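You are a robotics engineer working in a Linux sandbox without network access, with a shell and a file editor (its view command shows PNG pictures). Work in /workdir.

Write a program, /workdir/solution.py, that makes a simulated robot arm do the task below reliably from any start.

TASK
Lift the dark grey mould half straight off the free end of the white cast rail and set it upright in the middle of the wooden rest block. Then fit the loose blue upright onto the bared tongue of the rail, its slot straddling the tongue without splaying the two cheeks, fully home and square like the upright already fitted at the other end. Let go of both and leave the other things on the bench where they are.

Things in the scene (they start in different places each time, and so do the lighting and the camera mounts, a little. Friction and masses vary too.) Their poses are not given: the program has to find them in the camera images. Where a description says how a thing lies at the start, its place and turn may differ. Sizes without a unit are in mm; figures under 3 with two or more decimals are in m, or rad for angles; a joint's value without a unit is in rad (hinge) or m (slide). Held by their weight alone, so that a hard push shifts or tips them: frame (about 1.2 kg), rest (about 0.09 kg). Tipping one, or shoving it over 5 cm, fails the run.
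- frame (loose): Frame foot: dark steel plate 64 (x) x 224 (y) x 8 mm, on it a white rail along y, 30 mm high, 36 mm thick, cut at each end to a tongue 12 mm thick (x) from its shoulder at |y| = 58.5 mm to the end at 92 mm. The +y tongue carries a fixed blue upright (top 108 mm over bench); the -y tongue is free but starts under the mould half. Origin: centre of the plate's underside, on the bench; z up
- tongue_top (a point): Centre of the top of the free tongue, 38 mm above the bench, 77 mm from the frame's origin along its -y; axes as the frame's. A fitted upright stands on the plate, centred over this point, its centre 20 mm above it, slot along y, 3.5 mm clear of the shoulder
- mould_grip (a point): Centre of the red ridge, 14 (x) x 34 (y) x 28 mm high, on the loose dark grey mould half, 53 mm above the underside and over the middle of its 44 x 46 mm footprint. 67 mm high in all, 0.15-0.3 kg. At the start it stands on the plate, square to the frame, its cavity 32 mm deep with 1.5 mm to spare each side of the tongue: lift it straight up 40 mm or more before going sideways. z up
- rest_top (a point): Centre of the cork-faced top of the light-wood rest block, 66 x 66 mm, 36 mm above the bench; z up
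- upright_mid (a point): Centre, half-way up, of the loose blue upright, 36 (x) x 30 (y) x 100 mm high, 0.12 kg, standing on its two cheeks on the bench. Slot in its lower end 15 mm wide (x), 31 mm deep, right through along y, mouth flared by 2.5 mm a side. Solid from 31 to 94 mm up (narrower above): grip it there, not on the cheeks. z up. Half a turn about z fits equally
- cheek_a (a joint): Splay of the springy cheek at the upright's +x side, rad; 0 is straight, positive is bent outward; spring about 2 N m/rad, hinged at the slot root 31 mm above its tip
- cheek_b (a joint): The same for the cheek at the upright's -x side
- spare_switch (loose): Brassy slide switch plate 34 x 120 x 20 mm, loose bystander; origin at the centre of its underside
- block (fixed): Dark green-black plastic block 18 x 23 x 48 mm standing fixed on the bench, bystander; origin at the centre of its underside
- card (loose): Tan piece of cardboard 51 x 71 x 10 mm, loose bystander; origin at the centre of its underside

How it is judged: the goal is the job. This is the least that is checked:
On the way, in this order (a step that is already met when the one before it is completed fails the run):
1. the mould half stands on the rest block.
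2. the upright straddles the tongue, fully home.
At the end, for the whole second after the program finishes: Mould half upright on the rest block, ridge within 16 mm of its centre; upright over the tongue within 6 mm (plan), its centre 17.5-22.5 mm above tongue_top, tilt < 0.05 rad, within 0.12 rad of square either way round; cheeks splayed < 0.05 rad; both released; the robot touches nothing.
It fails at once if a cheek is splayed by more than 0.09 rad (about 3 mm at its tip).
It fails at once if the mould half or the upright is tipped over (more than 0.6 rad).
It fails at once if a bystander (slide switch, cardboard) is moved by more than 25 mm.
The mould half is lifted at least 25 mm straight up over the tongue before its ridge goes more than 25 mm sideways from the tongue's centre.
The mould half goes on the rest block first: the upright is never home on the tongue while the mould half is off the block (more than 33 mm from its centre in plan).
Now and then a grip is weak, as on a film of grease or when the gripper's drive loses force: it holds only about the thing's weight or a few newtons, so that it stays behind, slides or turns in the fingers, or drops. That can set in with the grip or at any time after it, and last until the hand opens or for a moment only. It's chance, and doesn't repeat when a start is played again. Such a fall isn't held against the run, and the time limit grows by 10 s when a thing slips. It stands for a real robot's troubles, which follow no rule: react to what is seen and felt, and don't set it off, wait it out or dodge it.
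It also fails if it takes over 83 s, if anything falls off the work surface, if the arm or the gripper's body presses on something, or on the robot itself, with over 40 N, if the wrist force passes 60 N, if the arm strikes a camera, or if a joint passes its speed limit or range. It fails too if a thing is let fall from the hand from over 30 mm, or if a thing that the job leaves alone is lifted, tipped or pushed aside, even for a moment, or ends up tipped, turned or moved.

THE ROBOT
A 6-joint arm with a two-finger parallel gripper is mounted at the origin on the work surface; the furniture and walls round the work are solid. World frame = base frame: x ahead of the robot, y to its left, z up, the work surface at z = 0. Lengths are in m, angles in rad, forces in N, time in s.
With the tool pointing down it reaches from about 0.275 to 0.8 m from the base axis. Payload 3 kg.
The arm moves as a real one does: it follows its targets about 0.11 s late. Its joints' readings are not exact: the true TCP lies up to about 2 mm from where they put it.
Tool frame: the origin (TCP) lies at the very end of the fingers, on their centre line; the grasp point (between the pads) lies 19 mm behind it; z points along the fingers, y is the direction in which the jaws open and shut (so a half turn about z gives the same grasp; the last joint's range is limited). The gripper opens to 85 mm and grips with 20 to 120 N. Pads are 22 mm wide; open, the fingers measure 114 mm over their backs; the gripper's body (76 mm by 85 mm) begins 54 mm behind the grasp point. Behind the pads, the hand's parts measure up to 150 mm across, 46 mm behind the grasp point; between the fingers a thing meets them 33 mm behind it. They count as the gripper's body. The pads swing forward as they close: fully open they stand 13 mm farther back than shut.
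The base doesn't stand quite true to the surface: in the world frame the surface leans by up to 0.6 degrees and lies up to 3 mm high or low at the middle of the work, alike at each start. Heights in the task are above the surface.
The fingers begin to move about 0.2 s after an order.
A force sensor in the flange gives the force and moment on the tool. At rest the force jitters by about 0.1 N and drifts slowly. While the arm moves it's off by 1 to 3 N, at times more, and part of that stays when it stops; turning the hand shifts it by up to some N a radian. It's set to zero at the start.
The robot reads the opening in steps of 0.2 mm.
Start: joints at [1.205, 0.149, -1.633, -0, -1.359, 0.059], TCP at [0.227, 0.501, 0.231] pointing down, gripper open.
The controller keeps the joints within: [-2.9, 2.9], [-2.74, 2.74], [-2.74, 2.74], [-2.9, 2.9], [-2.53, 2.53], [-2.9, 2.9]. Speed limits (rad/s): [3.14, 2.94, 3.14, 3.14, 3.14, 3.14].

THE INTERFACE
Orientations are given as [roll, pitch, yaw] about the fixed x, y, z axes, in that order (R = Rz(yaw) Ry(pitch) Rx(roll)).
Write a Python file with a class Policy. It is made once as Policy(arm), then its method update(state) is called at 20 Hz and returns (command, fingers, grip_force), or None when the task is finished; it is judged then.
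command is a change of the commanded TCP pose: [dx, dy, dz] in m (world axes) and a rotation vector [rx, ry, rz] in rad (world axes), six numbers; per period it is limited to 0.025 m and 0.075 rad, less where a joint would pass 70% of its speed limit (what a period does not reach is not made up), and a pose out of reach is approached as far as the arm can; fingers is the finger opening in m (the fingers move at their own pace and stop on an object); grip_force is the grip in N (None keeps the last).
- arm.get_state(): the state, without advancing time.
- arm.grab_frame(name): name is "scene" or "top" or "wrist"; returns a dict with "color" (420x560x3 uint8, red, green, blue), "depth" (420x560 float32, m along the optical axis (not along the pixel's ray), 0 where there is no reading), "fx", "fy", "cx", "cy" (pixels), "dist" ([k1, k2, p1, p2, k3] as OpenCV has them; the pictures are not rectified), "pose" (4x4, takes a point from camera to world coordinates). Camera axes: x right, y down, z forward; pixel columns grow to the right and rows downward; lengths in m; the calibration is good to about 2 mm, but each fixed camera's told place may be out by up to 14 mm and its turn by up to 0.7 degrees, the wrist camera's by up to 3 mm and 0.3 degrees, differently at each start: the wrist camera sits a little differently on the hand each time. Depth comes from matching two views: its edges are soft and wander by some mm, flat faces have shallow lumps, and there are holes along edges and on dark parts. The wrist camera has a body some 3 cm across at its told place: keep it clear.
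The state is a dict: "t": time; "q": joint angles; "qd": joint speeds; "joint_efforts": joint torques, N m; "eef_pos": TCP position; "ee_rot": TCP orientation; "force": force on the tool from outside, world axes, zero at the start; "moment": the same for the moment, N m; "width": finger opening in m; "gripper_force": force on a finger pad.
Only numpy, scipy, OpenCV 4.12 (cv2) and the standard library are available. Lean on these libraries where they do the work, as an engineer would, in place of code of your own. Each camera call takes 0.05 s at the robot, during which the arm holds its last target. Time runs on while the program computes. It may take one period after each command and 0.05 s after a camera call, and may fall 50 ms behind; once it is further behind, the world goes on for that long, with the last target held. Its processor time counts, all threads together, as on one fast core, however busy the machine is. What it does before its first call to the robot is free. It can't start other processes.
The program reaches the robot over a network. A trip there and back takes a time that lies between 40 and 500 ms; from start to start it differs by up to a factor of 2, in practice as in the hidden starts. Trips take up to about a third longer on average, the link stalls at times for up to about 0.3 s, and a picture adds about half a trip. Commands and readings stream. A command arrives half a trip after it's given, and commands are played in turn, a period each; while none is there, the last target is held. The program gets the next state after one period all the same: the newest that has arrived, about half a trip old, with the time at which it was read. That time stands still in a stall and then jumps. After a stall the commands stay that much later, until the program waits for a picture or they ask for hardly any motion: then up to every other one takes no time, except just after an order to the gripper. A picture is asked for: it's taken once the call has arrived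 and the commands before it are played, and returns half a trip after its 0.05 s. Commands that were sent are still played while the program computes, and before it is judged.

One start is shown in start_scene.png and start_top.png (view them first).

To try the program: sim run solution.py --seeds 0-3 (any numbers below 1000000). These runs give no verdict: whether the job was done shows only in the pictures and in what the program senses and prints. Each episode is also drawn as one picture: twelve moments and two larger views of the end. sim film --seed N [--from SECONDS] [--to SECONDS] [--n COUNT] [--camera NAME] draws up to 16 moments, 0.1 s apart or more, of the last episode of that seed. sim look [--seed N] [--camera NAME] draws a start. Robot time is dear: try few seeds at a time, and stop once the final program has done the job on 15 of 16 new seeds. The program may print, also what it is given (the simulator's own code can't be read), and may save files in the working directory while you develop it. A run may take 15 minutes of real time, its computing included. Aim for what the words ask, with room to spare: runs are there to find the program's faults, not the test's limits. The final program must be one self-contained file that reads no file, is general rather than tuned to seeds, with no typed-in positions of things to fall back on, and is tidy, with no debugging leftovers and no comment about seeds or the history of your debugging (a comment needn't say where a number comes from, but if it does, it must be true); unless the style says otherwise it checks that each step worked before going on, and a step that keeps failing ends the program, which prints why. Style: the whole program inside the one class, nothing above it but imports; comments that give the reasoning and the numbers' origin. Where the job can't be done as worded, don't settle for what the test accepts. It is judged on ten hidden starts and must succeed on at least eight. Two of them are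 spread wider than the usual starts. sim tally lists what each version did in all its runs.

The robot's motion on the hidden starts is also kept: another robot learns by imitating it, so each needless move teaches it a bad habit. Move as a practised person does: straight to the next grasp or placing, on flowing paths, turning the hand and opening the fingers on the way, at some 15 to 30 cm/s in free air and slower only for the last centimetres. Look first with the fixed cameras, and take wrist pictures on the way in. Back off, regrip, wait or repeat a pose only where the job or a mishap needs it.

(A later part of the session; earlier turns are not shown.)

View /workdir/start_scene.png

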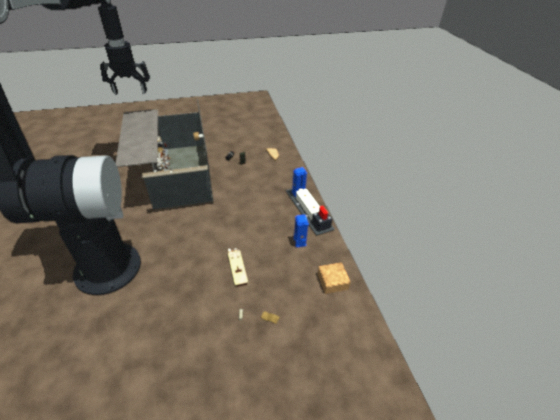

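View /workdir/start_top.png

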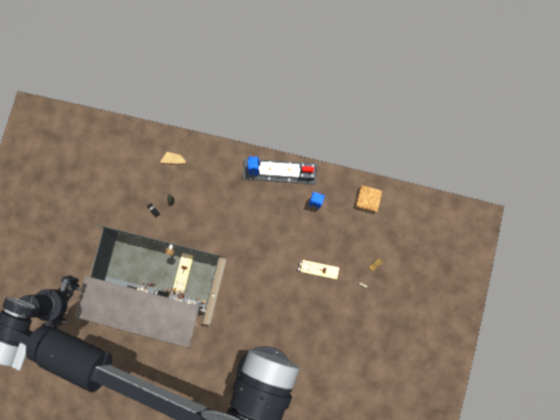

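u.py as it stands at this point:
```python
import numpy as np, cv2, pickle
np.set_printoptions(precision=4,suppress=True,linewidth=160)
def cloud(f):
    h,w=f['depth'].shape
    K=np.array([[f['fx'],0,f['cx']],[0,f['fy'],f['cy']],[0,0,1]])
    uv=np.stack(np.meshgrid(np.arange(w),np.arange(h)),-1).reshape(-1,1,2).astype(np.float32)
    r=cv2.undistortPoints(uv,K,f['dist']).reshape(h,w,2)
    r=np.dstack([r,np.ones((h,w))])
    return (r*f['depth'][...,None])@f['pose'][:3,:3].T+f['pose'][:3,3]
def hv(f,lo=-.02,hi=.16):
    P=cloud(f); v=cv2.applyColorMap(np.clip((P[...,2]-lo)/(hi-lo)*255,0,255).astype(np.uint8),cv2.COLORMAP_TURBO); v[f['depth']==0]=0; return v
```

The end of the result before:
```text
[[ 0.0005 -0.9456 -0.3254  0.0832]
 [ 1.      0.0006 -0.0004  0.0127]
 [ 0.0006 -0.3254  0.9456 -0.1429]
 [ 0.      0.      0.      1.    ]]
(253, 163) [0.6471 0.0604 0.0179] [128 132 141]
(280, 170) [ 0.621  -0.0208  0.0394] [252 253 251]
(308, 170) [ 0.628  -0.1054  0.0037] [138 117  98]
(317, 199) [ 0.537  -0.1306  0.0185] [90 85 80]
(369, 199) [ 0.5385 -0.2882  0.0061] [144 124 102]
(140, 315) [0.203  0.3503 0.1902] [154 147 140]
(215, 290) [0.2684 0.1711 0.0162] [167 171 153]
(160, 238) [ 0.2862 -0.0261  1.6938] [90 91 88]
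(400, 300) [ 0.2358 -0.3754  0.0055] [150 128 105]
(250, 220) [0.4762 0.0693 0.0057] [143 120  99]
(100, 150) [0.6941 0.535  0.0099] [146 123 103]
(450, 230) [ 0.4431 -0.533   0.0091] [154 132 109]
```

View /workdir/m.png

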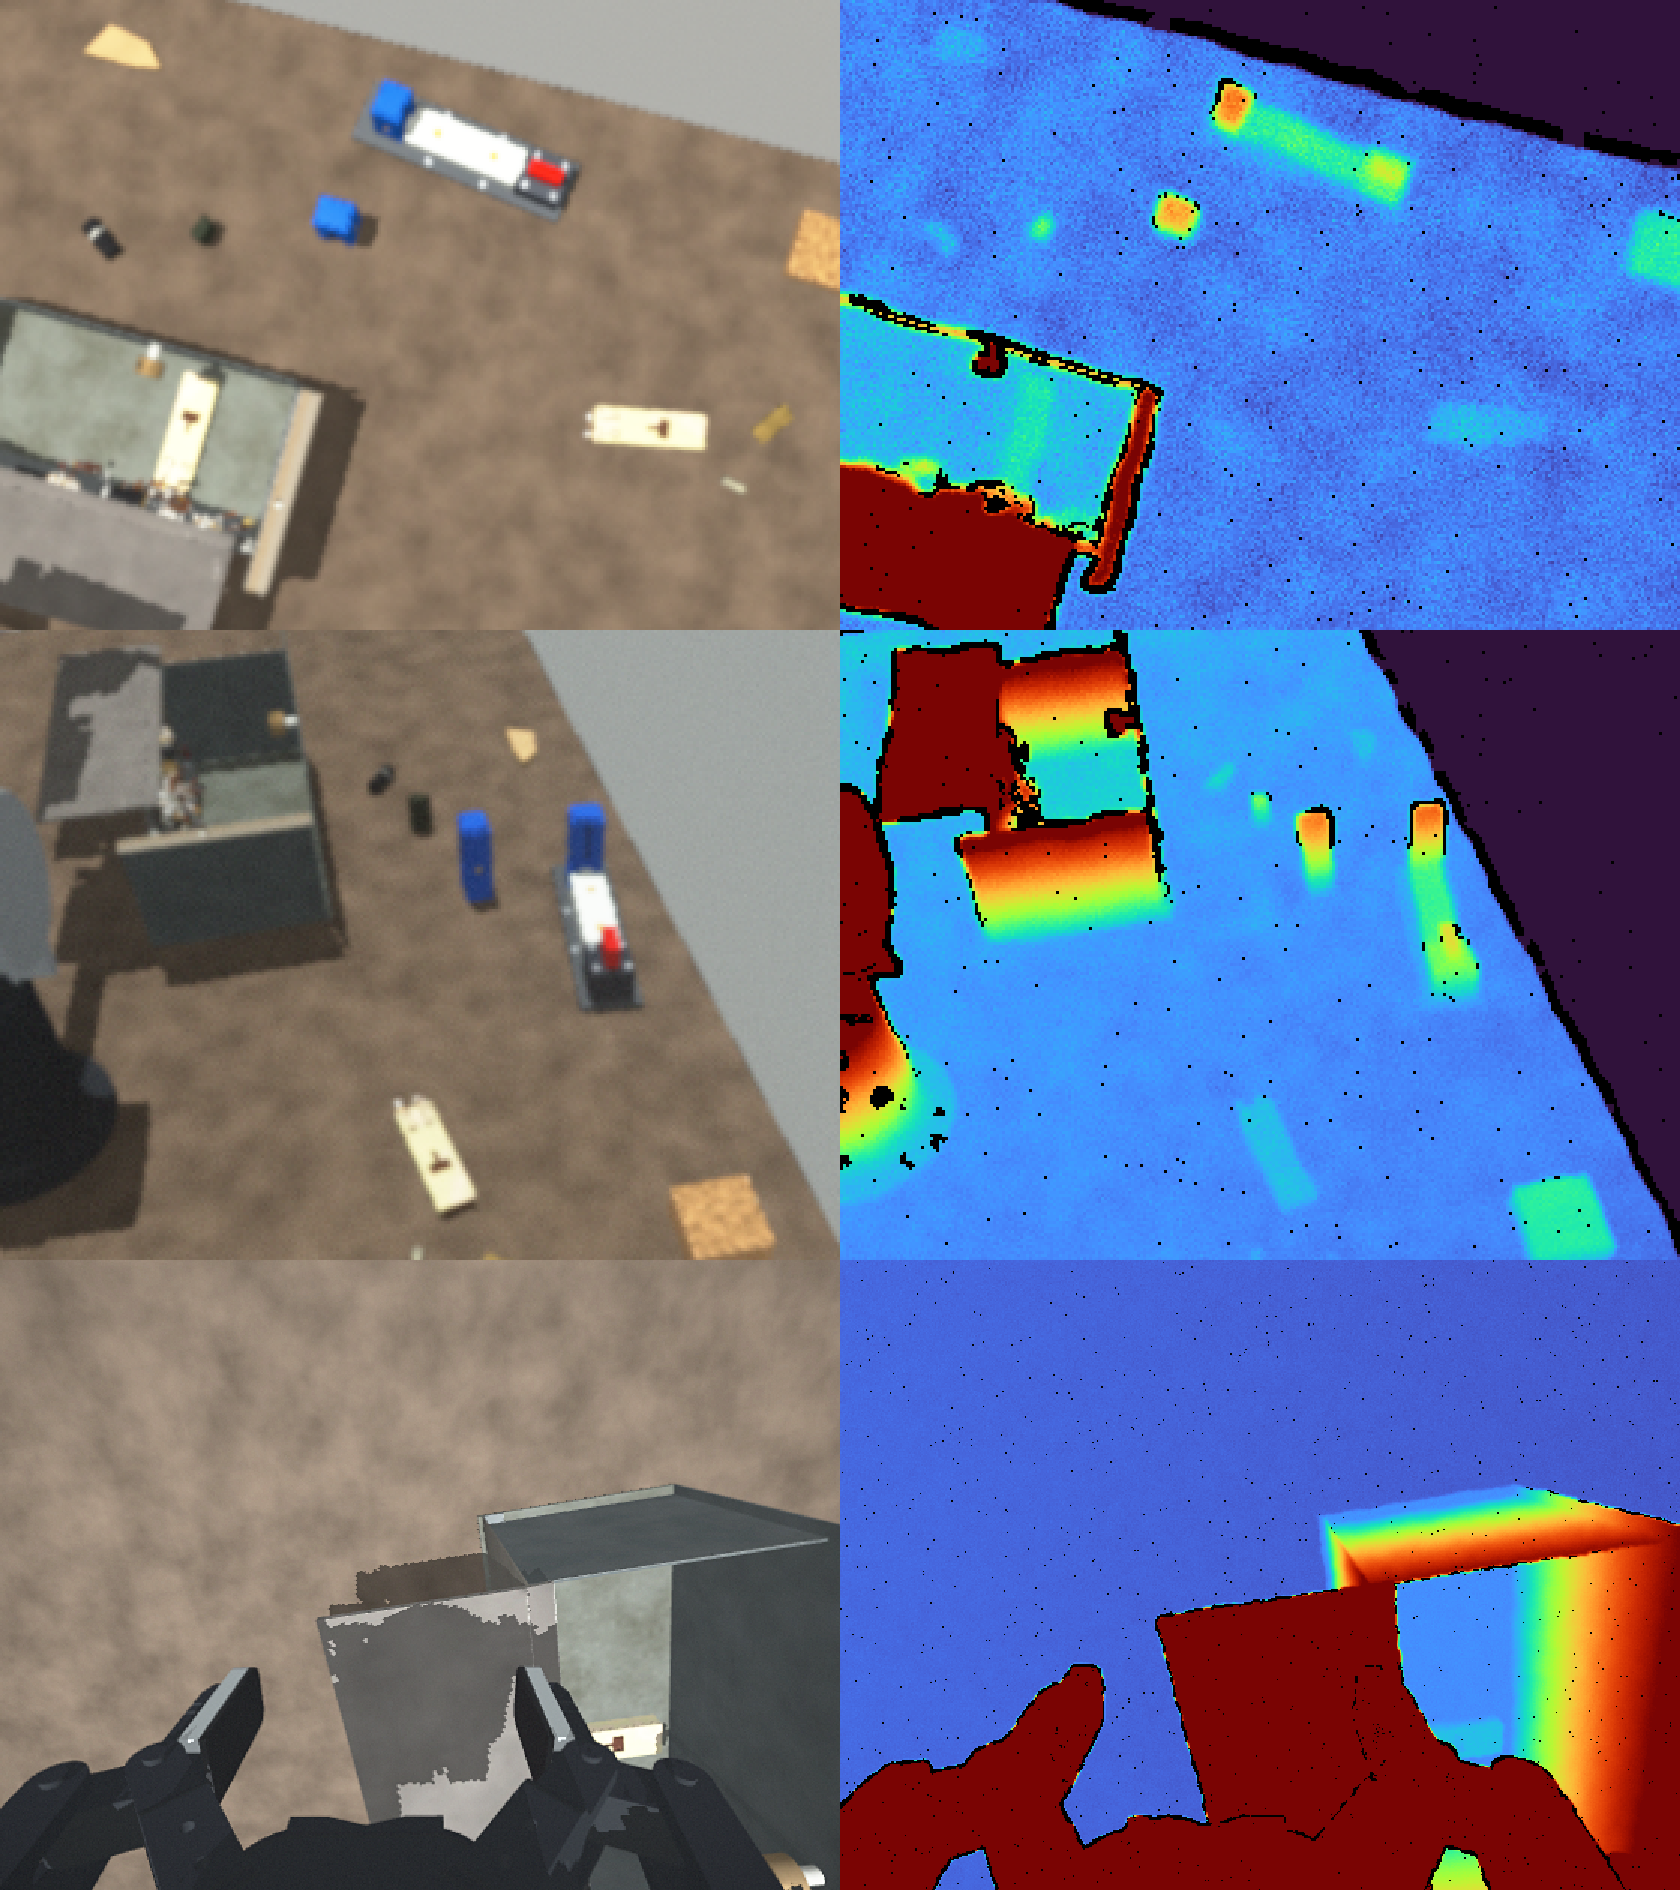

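```bash
cd /workdir; python3 -c "
from u import *
from scipy.spatial.transform import Rotation as R
rows=[]
for s in range(4):
  d=pickle.load(open(f'd/s{s}.pkl','rb'));f=dict(d['wrist'])
  st=d['st'];T=np.eye(4);T[:3,:3]=R.from_euler('xyz',st['ee_rot']).as_matrix();T[:3,3]=st['eef_pos']
  f['pose']=np.linalg.inv(T)@f['pose'];P=cloud(f)*1000
  rows.append(np.hstack([cv2.resize(f['color'][255:345,a:a+110,::-1],None,fx=5,fy=5,interpolation=cv2.INTER_NEAREST) for a in (95,310)]))
  if s<2:
    for u in list(range(130,180,2))+list(range(340,385,2)): print(u,P[295,u].round(1),f['color'][295,u])
cv2.imwrite('m.png',np.vstack(rows))
"
cat > ex.py <<'E'
import numpy as np, pickle, cv2
from scipy.spatial.transform import Rotation as Rot
from scipy import ndimage as ndi
def cloud(f):
    h,w=f['depth'].shape
    K=np.array([[f['fx'],0,f['cx']],[0,f['fy'],f['cy']],[0,0,1]])
    uv=np.stack(np.meshgrid(np.arange(w),np.arange(h)),-1).reshape(-1,1,2).astype(np.float32)
    r=cv2.undistortPoints(uv,K,f['dist']).reshape(h,w,2)
    r=np.dstack([r,np.ones((h,w))])
    return (r*f['depth'][...,None])@f['pose'][:3,:3].T+f['pose'][:3,3]
class Policy:
    def __init__(s,arm): s.arm=arm; s.g=s.run(); s.w=.085; s.out={}; s.log=[]
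    def update(s,st):
        s.st=st; r=next(s.g,None); s.log.append((st,s.p.copy(),s.w)); 
        if r is None: pickle.dump((s.out,s.log),open('d/ex.pkl','wb'))
        return r
    def go(s,p,yaw,v=.25):
        p0=s.p.copy();y0=s.yaw;n=int(max(np.linalg.norm(p-p0)/v,abs(yaw-y0)/1.2,.3)*1.6*20)
        for i in range(1,n+1):
            a=.5-.5*np.cos(np.pi*i/n);q=p0+a*(p-p0);y=y0+a*(yaw-y0)
            c=np.r_[q-s.p,0,0,y-s.yaw];s.p=q;s.yaw=y
            yield c,s.w,40
        for i in range(10): yield np.zeros(6),s.w,40
    def pic(s,n):
        f=s.arm.grab_frame('wrist');f['st']=s.arm.get_state();s.out[n]=f;return f
    def blobs(s,f,ch):
        c=f['color'].astype(int);P=cloud(f)
        m=(c[...,ch]>1.5*np.delete(c,ch,2).max(2)+15)&(f['depth']>0)
        l,n=ndi.label(m);return [np.median(P[l==i],0) for i in range(1,n+1) if (l==i).sum()>30 and np.median(P[l==i],0)[0]>.35]
    def run(s):
        s.p=s.st['eef_pos'].copy();s.yaw=s.st['ee_rot'][2]
        f=s.arm.grab_frame('top');r=s.blobs(f,0)[0];b=sorted(s.blobs(f,2),key=lambda b:-b[0]);print(r,b)
        yaw=np.arctan2(*(b[0]-r)[1::-1]);s.w=.05
        yield from s.go(np.r_[r[:2],.23],yaw);s.pic('a')
        yield from s.go(np.r_[r[:2],.125],yaw);r=s.blobs(s.pic('b'),0)[0];print(r)
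        s.w=.065
        yield from s.go(np.r_[b[1][:2],.15],yaw);s.pic('c')
        yield from s.go(np.r_[b[1][:2],.12],yaw-1.57);s.pic('d')
E
sim run ex.py --seeds 0; python3 -c "
from u import *
o,l=pickle.load(open('d/ex.pkl','rb'))
I=[cv2.resize(o[k]['color'][...,::-1],None,fx=1.7,fy=1.7) for k in 'abcd']
cv2.imwrite('m2.png',np.vstack([np.hstack(I[:2]),np.hstack(I[2:])]))
for st,p,w in l[::4]: print(round(st['t'],2),p,(st['eef_pos']-p)*1000,st['force'].round(1),st['width'])
"
```

View /workdir/m.png

View /workdir/m2.png

```text
130 [  3.5 -55.1 -30.4] [67 73 81]
132 [  4.2 -53.5 -31.4] [69 75 82]
134 [  4.3 -52.6 -31.5] [46 52 56]
136 [  5.6 -50.6 -33.4] [78 82 83]
138 [  7.9 -47.9 -36.6] [156 164 166]
140 [  8.8 -46.3 -37.9] [154 163 166]
142 [  8.5 -45.7 -37.5] [155 164 165]
144 [  8.4 -45.  -37.3] [153 162 165]
146 [  7.9 -44.6 -36.6] [157 165 167]
148 [  8.  -43.6 -36.8] [134 142 143]
150 [  8.4 -42.5 -37.4] [43 44 47]
152 [  7.8 -42.1 -36.5] [39 41 41]
154 [  7.4 -41.5 -36. ] [39 42 41]
156 [  6.  -41.7 -33.9] [34 35 35]
158 [  5.2 -41.4 -32.8] [35 36 37]
160 [  3.3 -41.8 -30.2] [35 37 38]
162 [  1.8 -41.9 -28. ] [36 38 41]
164 [  0.8 -41.6 -26.7] [37 36 41]
166 [ -1.  -41.9 -24.2] [35 37 38]
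168 [ -2.5 -41.9 -22. ] [34 36 38]
170 [ -3.7 -41.7 -20.3] [35 35 39]
172 [ -5.8 -42.  -17.4] [35 34 37]
174 [-28.2 -54.5  14.2] [28 30 33]
176 [-175.4 -140.4  221.8] [151 134 119]
178 [-181.4 -141.   230.2] [147 131 115]
340 [-55.5  58.5  52.7] [183 177 172]
342 [  83.2   12.7 -142.9] [105 103 102]
344 [ -5.8  44.1 -17.3] [36 37 39]
346 [ -2.8  44.  -21.6] [36 38 38]
348 [ -0.   43.9 -25.5] [36 37 39]
350 [  2.3  43.9 -28.8] [34 34 38]
352 [  83.2   12.7 -142.9] [40 38 39]
354 [  6.6  44.  -34.9] [36 33 37]
356 [  7.8  44.4 -36.5] [41 41 42]
358 [  8.3  45.  -37.2] [40 42 46]
360 [  7.9  46.  -36.7] [166 176 178]
362 [  9.3  46.2 -38.6] [157 165 168]
364 [  9.   47.2 -38.2] [157 165 167]
366 [  8.6  48.2 -37.7] [155 164 165]
368 [  9.1  48.8 -38.4] [157 165 168]
370 [  8.9  49.8 -38. ] [159 169 170]
372 [  7.3  51.4 -35.8] [36 40 43]
374 [  4.7  53.6 -32.1] [43 46 49]
376 [  5.8  53.9 -33.6] [40 44 49]
378 [  4.4  55.6 -31.6] [42 44 47]
380 [  5.1  56.  -32.6] [39 44 45]
382 [  83.2   12.7 -142.9] [74 78 77]
384 [  83.2   12.7 -142.9] [157 162 151]
130 [  9.  -50.3 -38.2] [159 159 159]
132 [  9.3 -49.2 -38.7] [157 160 156]
134 [  9.4 -48.4 -38.7] [155 159 157]
136 [  9.2 -47.7 -38.4] [159 161 160]
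138 [  9.1 -47.  -38.3] [158 161 159]
140 [  9.4 -45.9 -38.8] [138 138 138]
142 [  8.2 -46.  -37. ] [43 42 44]
144 [  8.4 -45.  -37.4] [43 42 44]
146 [  7.3 -45.  -35.8] [43 43 45]
148 [  6.  -45.1 -34. ] [40 40 41]
150 [  5.6 -44.5 -33.5] [41 41 42]
152 [  4.3 -44.6 -31.6] [40 37 41]
154 [  2.8 -44.8 -29.4] [43 42 42]
156 [  1.5 -44.8 -27.7] [35 35 36]
158 [  0.4 -44.7 -26. ] [37 37 39]
160 [ -0.7 -44.5 -24.5] [40 39 41]
162 [ -2.3 -44.6 -22.3] [43 44 43]
164 [ -4.1 -44.8 -19.8] [41 41 41]
166 [ -5.6 -44.8 -17.7] [43 43 43]
168 [ -9.4 -46.3 -12.2] [35 37 36]
170 [  83.2   12.7 -142.9] [95 83 73]
172 [-180.7 -149.5  229.3] [107  93  79]
174 [-181.6 -147.1  230.6] [107  95  82]
176 [-181.7 -144.2  230.7] [98 85 73]
178 [-181.7 -141.2  230.6] [184 159 135]
340 [ -1.4  40.6 -23.6] [61 59 57]
342 [  1.4  40.6 -27.5] [65 62 60]
344 [  4.3  40.5 -31.6] [67 64 63]
346 [  5.7  40.9 -33.6] [65 64 62]
348 [  7.7  41.  -36.4] [67 61 60]
350 [  8.7  41.5 -37.7] [68 65 62]
352 [  9.5  42.  -38.9] [73 70 69]
354 [  8.9  43.1 -38. ] [163 165 162]
356 [  8.7  44.  -37.8] [162 163 159]
358 [  8.8  44.8 -37.9] [161 162 159]
360 [  9.4  45.3 -38.8] [162 164 161]
362 [  9.6  46.1 -39. ] [163 164 162]
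364 [  8.3  47.5 -37.2] [160 161 158]
366 [  5.4  49.7 -33.2] [68 66 66]
368 [  5.2  50.7 -32.8] [74 71 71]
370 [  4.3  52.  -31.6] [72 71 67]
372 [  4.8  52.7 -32.3] [74 73 70]
374 [  5.3  53.3 -33. ] [72 72 68]
376 [  83.2   12.7 -142.9] [82 82 77]
378 [-163.4  146.8  205.2] [206 203 187]
380 [-172.4  154.6  217.9] [200 200 180]
382 [-172.8  157.6  218.4] [200 197 178]
384 [-171.3  159.7  216.4] [193 191 171]
seed 0: ran (12.75 s, 0.06 s of it while the program computed)
  peaks (forces smoothed over 0.04 s; joint_speed as a share of its limit): {'wrist_N': 1.45, 'joint_speed': 0.37}
  printed:
    [ 0.56344282 -0.1114609   0.07269669] [array([0.62058173, 0.03471559, 0.09751909]), array([0.51690614, 0.08898257, 0.09031788])]
    [ 0.56070901 -0.11035363  0.07412351]
seed 0 drawn, picture: /workdir/pics/film_5_0.png
1 run
0.0 [0.2267 0.5007 0.2308] [-0.1049  0.1907  0.0002] [0. 0. 0.] 0.08537399999999999
0.4 [0.2292 0.4961 0.2307] [-2.6166  4.754   0.0031] [0.1 0.1 0.1] 0.08537399999999999
0.58 [0.235  0.4856 0.2307] [-8.3949 15.1721  0.0271] [-0.9  0.8 -0.6] 0.073284
0.79 [0.244  0.4692 0.2307] [-12.997   22.0539  -0.0335] [-0.7  1.4 -0.4] 0.050033999999999995
0.99 [0.256  0.4474 0.2307] [-16.3889  29.3921   0.5164] [ 0.2  1.1 -0.7] 0.050033999999999995
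1.2 [0.2707 0.4206 0.2307] [-19.5173  35.6264   0.5814] [ 0.4  1.3 -0.9] 0.050033999999999995
1.4 [0.288  0.3892 0.2306] [-22.9224  42.0059   0.6231] [-0.5  2.1 -0.8] 0.050033999999999995
1.59 [0.3074 0.354  0.2306] [-26.6803  48.8999   0.6684] [-0.7  1.4 -0. ] 0.050033999999999995
1.8 [0.3285 0.3156 0.2305] [-28.4723  52.5038   0.7213] [-0.7  0.2 -0.6] 0.050033999999999995
1.99 [0.3509 0.2748 0.2305] [-31.0655  58.2336   0.7997] [-0.4  0.8 -0.6] 0.050033999999999995
2.2 [0.3742 0.2325 0.2304] [-31.045   59.7001   0.903 ] [-2.   1.1 -0.4] 0.050033999999999995
2.4 [0.398  0.1893 0.2304] [-31.2867  61.3526   1.0232] [-0.6  0.9 -1.1] 0.050033999999999995
2.6 [0.4216 0.1463 0.2303] [-31.167   61.4246   1.1336] [-0.8 -0.1 -0.9] 0.050033999999999995
2.79 [0.4448 0.1042 0.2303] [-34.2905  60.5904   0.8916] [-0.4  0.7 -0.5] 0.050033999999999995
3.0 [0.4669 0.064  0.2302] [-33.5378  56.1352   0.925 ] [-0.7 -0.8 -0.4] 0.050033999999999995
3.19 [0.4877 0.0263 0.2302] [-33.4527  54.3879   1.1086] [-0.6 -0.1 -0.1] 0.050033999999999995
3.4 [ 0.5065 -0.008   0.2301] [-30.7987  48.3517   1.3346] [-1.6  0.4  0.1] 0.050033999999999995
3.6 [ 0.5232 -0.0383  0.2301] [-28.0081  43.0731   1.5362] [-1.4 -0.2 -1.5] 0.050033999999999995
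3.8 [ 0.5373 -0.0639  0.2301] [-24.1624  36.8822   1.7051] [-0.6 -0.1  0.1] 0.050033999999999995
3.99 [ 0.5486 -0.0844  0.23  ] [-18.0703  30.9519   1.7558] [-1.2  1.2  0.7] 0.050033999999999995
4.2 [ 0.5568 -0.0993  0.23  ] [-11.7878  22.3234   0.5683] [-0.4  0.4  0.3] 0.050033999999999995
4.39 [ 0.5618 -0.1084  0.23  ] [-7.8887 14.9899  0.3919] [-1.2  0.7 -0.7] 0.050033999999999995
4.59 [ 0.5634 -0.1115  0.23  ] [-3.3198  6.5136  0.3918] [-0.7  0.4 -0.6] 0.050033999999999995
4.79 [ 0.5634 -0.1115  0.23  ] [-0.3139  0.9464  0.3887] [-1.1  0.2 -0.8] 0.050033999999999995
4.99 [ 0.5634 -0.1115  0.23  ] [0.025  0.2849 0.4491] [-0.8  0.3 -0.7] 0.050033999999999995
5.4 [ 0.5634 -0.1115  0.224 ] [0.0067 0.2874 6.4595] [-1.1  0.6 -0.9] 0.050033999999999995
5.6 [ 0.5634 -0.1115  0.1838] [ 0.1608  0.2657 45.9761] [-1.9  0.6  0.2] 0.050033999999999995
5.8 [ 0.5634 -0.1115  0.1382] [ 2.5586 -0.0666 60.4618] [-0.9  0.4  0.2] 0.050033999999999995
5.99 [ 0.5634 -0.1115  0.125 ] [ 1.7412  0.0439 27.5338] [ 0.1  1.2 -0.6] 0.050033999999999995
6.2 [ 0.5634 -0.1115  0.125 ] [0.6741 0.1897 2.3127] [ 0.  -0.  -0.5] 0.050033999999999995
6.39 [ 0.5634 -0.1115  0.125 ] [0.7761 0.1762 1.2155] [-0.  -0.2 -0.1] 0.050033999999999995
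6.76 [ 0.5619 -0.1049  0.1258] [ 1.6243 -6.2415 -0.4848] [-0.7  0.6  0.1] 0.050033999999999995
6.97 [ 0.5556 -0.0777  0.1292] [  5.5052 -32.3677  -6.0076] [-0.9 -0.8 -0.3] 0.051336
7.17 [ 0.5457 -0.0352  0.1345] [  9.9372 -49.3545  -7.5206] [-0.7  0.2 -0.5] 0.064914
7.38 [0.5346 0.0127 0.1405] [ 14.2319 -58.1785  -7.1045] [ 0.2 -0.3 -0.3] 0.064914
7.57 [0.5247 0.0552 0.1458] [ 15.1191 -55.633   -6.7622] [-0.2  0.1 -0.9] 0.064914
7.78 [0.5184 0.0825 0.1492] [ 10.5986 -36.2125  -4.1072] [-0.8  1.2 -0.4] 0.064914
7.97 [0.5169 0.089  0.15  ] [  4.6269 -12.0663  -1.0008] [-0.8  0.2  0. ] 0.064914
8.18 [0.5169 0.089  0.15  ] [0.791  0.1816 0.4666] [-0.6  0.4 -0.3] 0.064914
8.37 [0.5169 0.089  0.15  ] [0.3062 0.3244 0.4639] [-0.8 -0.6  0. ] 0.064914
8.76 [0.5169 0.089  0.1496] [0.0748 0.269  0.86  ] [-0.7 -0.1  0.1] 0.064914
8.96 [0.5169 0.089  0.1479] [0.0637 0.2681 2.5692] [-0.9 -0.8 -0. ] 0.064914
9.17 [0.5169 0.089  0.145 ] [-0.3772  0.1649  5.0657] [ 0.3  0.1 -0.2] 0.064914
9.37 [0.5169 0.089  0.1411] [-1.6641 -0.1434  7.4934] [ 1.   0.2 -0.9] 0.064914
9.55 [0.5169 0.089  0.1367] [-0.9986  0.0146 10.4153] [ 1.  -0.3 -0.3] 0.064914
9.77 [0.5169 0.089  0.1321] [-0.7303  0.0799 11.3982] [ 1.3 -1.   0.5] 0.064914
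9.97 [0.5169 0.089  0.1278] [-0.7409  0.0771 11.051 ] [ 1.8 -2.5 -0.7] 0.064914
10.15 [0.5169 0.089  0.1242] [-0.7097  0.0803 10.63  ] [ 4.1 -2.6  0. ] 0.064914
10.35 [0.5169 0.089  0.1216] [-0.6819  0.0894  9.3407] [ 3.5 -5.  -0.2] 0.064914
10.56 [0.5169 0.089  0.1202] [-0.667   0.0926  7.5802] [ 4.1 -4.8  0.3] 0.064914
10.77 [0.5169 0.089  0.12  ] [-0.6536  0.0942  5.9019] [ 3.1 -5.3  0.3] 0.064914
10.96 [0.5169 0.089  0.12  ] [-0.0372  0.24    3.2115] [ 4.3 -5.3 -0.8] 0.064914
11.16 [0.5169 0.089  0.12  ] [-0.1105  0.2234  1.179 ] [ 3.2 -5.7 -0.7] 0.064914
```

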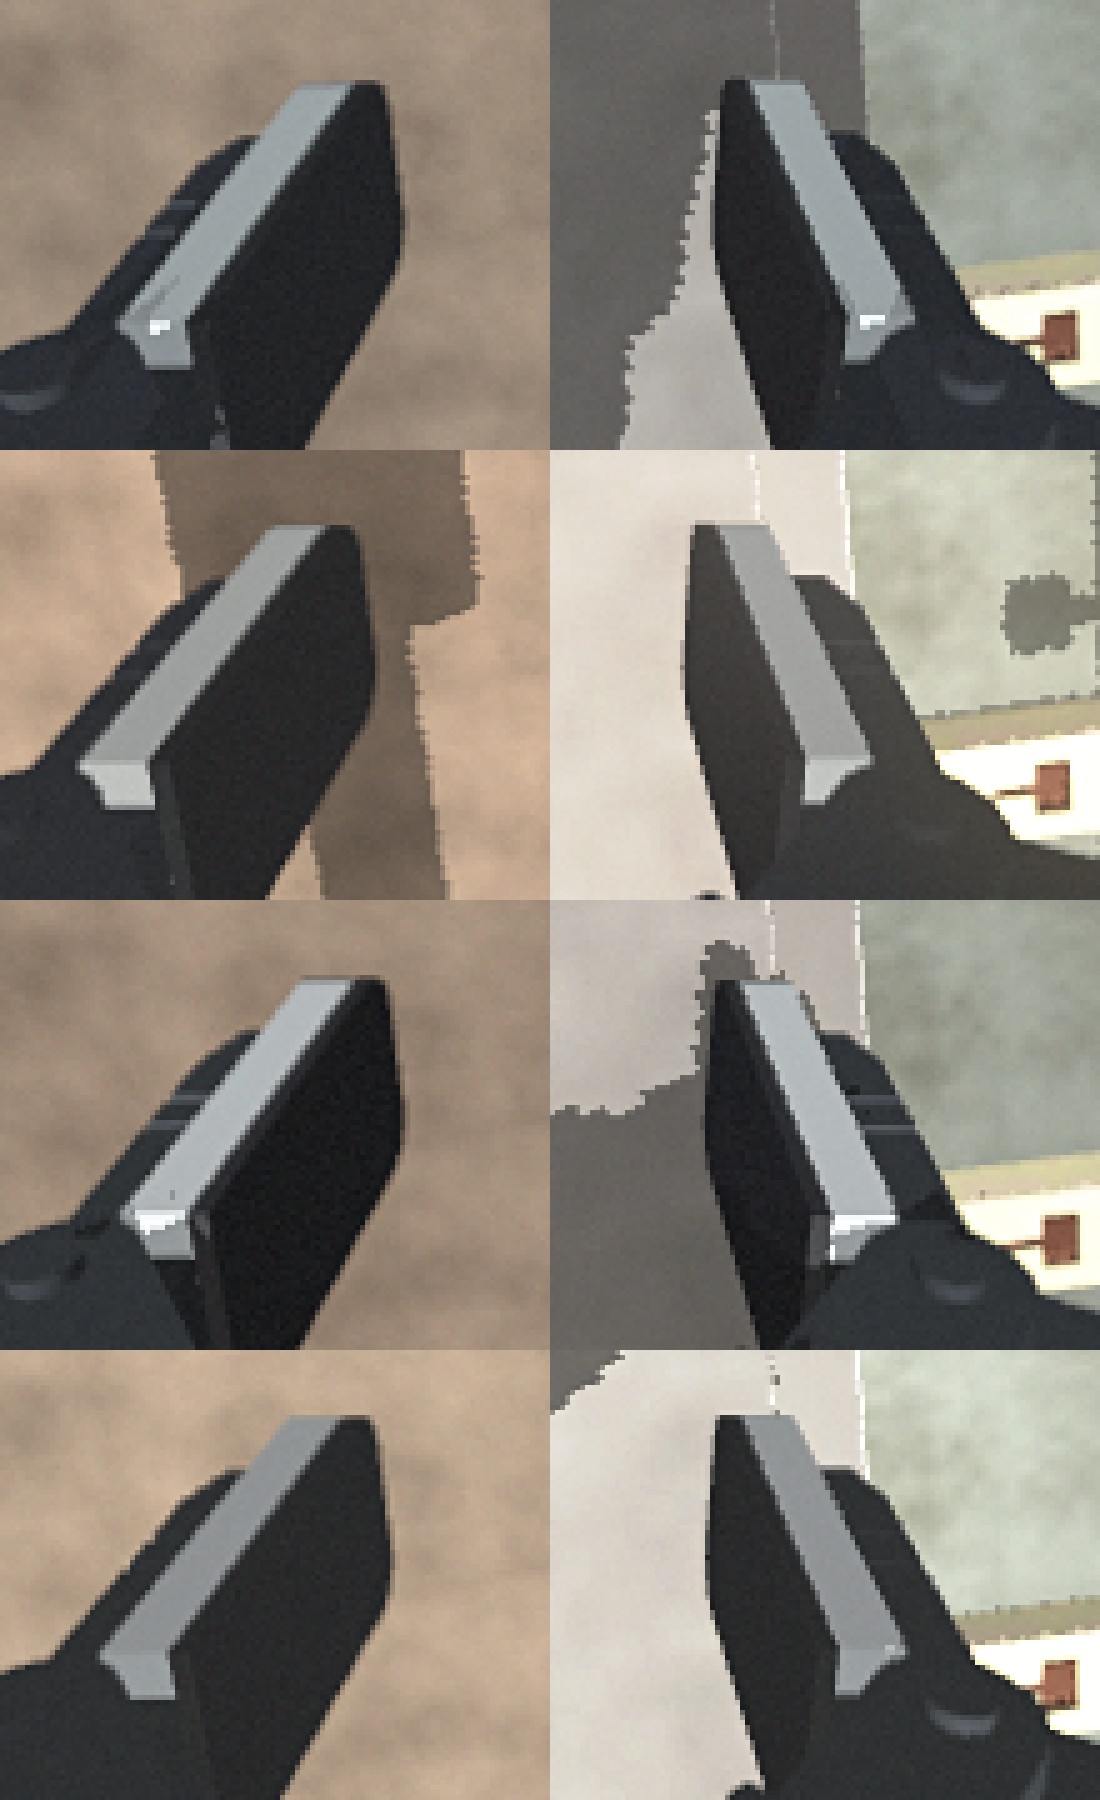

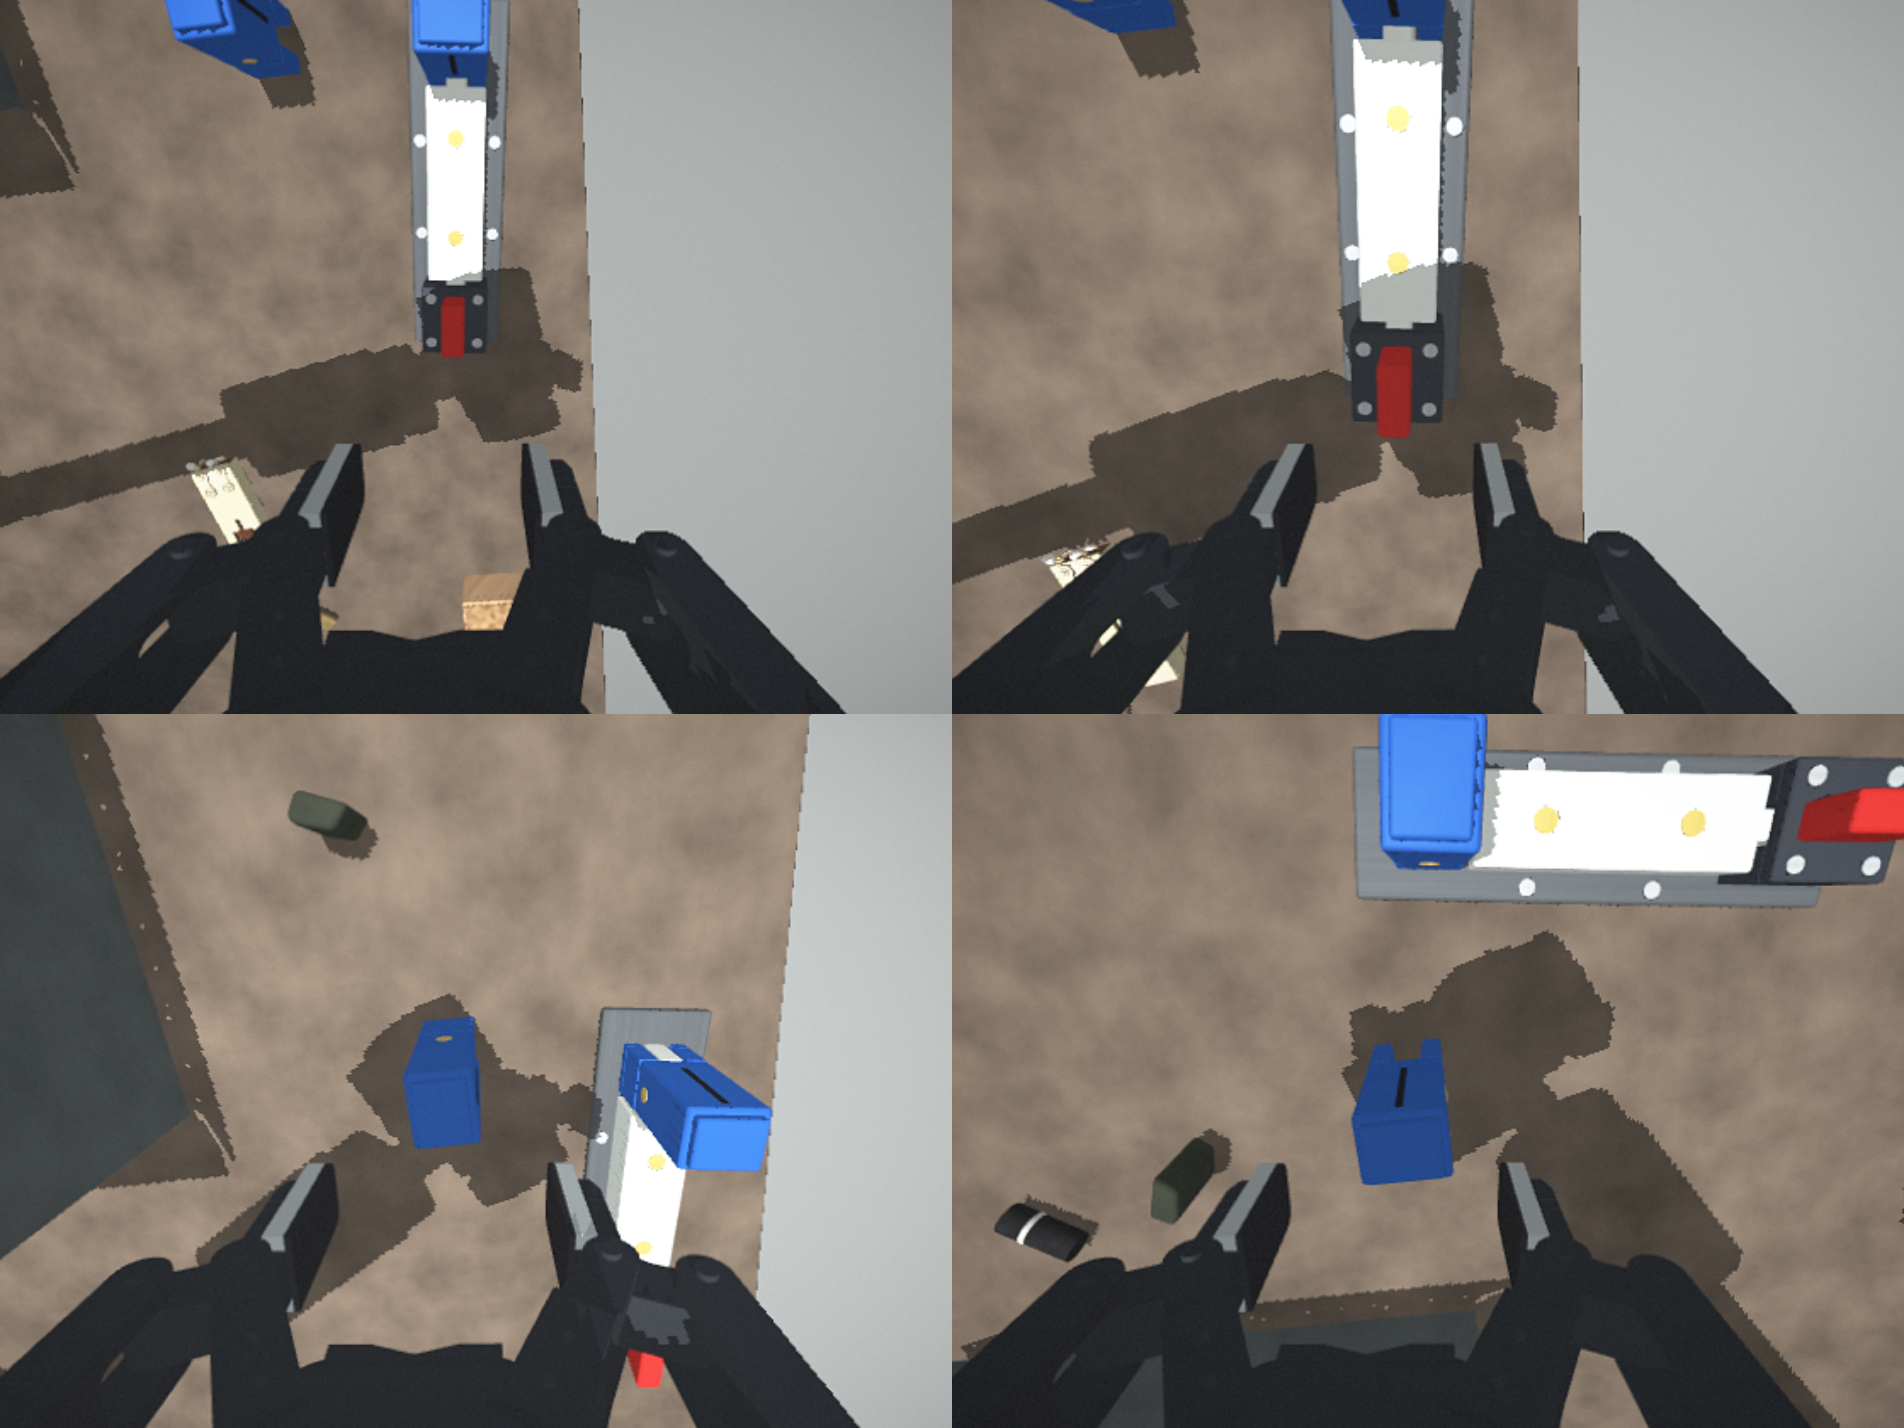

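```bash
cd /workdir; python3 -c "
from u import *
def plane(f):
    P=cloud(f)[::4,::4][f['depth'][::4,::4]>0];P=P[abs(P[:,2])<.04];A=np.c_[P[:,0]-.5,P[:,1],np.ones(len(P))];k=np.ones(len(P),bool)
    for t in(.015,.008,.005,.004): c=np.linalg.lstsq(A[k],P[k,2],rcond=None)[0];k=abs(A@c-P[:,2])<t
    return c,(A@c-P[:,2])[k].std().round(4)
for s in range(4):
  d=pickle.load(open(f'd/s{s}.pkl','rb'));print([plane(d[n]) for n in('top','scene','wrist')])
  f=d['scene'];P=cloud(f)[f['depth']>0];P=P[(P[:,0]>.2)&(P[:,1]>.1)&(P[:,1]<.4)&(P[:,2]<.3)];print(np.sort(P[:,2])[-30::5])
o,l=pickle.load(open('d/ex.pkl','rb'))
for k in 'abcd':print(plane(o[k]))
z=lambda x,c:cv2.resize(x[c],None,fx=5,fy=5,interpolation=cv2.INTER_NEAREST)
cs=[('b',np.s_[130:270,205:315]),('d',np.s_[160:300,210:320]),('c',np.s_[160:300,350:460])]
cv2.imwrite('m.png',np.vstack([np.hstack([z(o[k]['color'][...,::-1],c) for k,c in cs]),np.hstack([z(hv(o[k],-.005,.115),c) for k,c in cs])]))
f=o['b'];P=cloud(f);print((P[10:265:4,260,2]*1000).round(1));print((P[100,228:295:2,2]*1000).round(1)); print(f['color'][100,230:245],f['color'][175,232:245])
f=o['d'];P=cloud(f);print((P[255,230:300:2,2]*1000).round(1))
"
```

View /workdir/m.png

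```text
[(array([-0.0012,  0.0038,  0.0088]), np.float64(0.0022)), (array([-0.0037,  0.0126,  0.0133]), np.float64(0.0017)), (array([-0.0054,  0.0032, -0.003 ]), np.float64(0.0008))]
[0.2002 0.2004 0.2005 0.2008 0.2009 0.2015]
[(array([-0.0002,  0.0111, -0.0072]), np.float64(0.0022)), (array([ 0.0057,  0.0098, -0.0058]), np.float64(0.0017)), (array([-0.0028,  0.0019, -0.0018]), np.float64(0.0008))]
[0.1785 0.1786 0.1788 0.1798 0.1805 0.1838]
[(array([0.0054, 0.0066, 0.0109]), np.float64(0.0022)), (array([ 0.0046,  0.0137, -0.0002]), np.float64(0.0017)), (array([ 0.0012,  0.0017, -0.0017]), np.float64(0.0008))]
[0.1845 0.1847 0.185  0.1855 0.1861 0.187 ]
[(array([-0.0014, -0.0058,  0.0009]), np.float64(0.0022)), (array([ 0.0074, -0.0018, -0.0045]), np.float64(0.0017)), (array([-0.0038,  0.0022, -0.002 ]), np.float64(0.0008))]
[0.1746 0.1748 0.175  0.1752 0.1754 0.1789]
(array([-0.0031,  0.0068,  0.0006]), np.float64(0.0008))
(array([-0.0031,  0.0064,  0.0007]), np.float64(0.0007))
(array([-0.0042,  0.0059, -0.0004]), np.float64(0.0008))
(array([ 0.0021,  0.009 , -0.0008]), np.float64(0.0007))
[52.  41.5 39.  38.9 38.8 38.1 37.5 38.7 38.6 38.4 37.7 38.6 38.8 38.3 39.1 38.9 38.4 40.6 39.4 39.  37.9 39.1 37.4 38.4 38.4 37.  37.6 38.4 37.7 37.4 38.7
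 38.2 38.4 39.9 37.7 39.1 38.8 38.8 38.6 37.3 37.8 37.9 38.9 38.7 38.4 37.9 44.1 46.9 48.1 54.  63.2 71.9 75.4 76.  75.8 74.5 74.2 73.9 74.2 74.3 75.3 74.8
  4.8 -1.5]
[  6.8   8.8   9.1   9.7   8.6  25.9  37.7  38.8  38.1  39.9  39.2  38.7  36.4  37.4  37.3  38.4  39.   39.1  37.5  38.1  38.5  38.2  39.7  38.1  38.5  38.5
  38.8  38.3  36.   27.6   7.7   7.2   6.7 268.4]
[[133 139 145]
 [131 135 142]
 [129 136 142]
 [128 135 140]
 [129 136 141]
 [129 137 141]
 [125 132 136]
 [145 153 157]
 [235 241 237]
 [255 255 255]
 [255 255 255]
 [255 255 255]
 [255 255 255]
 [255 255 255]
 [255 255 255]] [[129 137 141]
 [131 136 142]
 [126 132 138]
 [129 134 140]
 [127 133 139]
 [126 134 138]
 [123 130 134]
 [126 131 135]
 [148 153 149]
 [176 180 175]
 [175 183 178]
 [175 180 176]
 [176 181 175]]
[  0.5   0.3   0.4   2.2 263.6  96.6 100.7 100.9  99.9 100.9 100.8 100.7 100.8  99.2 100.6  99.5 100.  101.1  99.6 101.3  99.5 100.2 101.5 100.1  99.6  99.7
 100.5 100.  100.1  98.2  95.2  94.9 263.6   1.5  -0.6]
```

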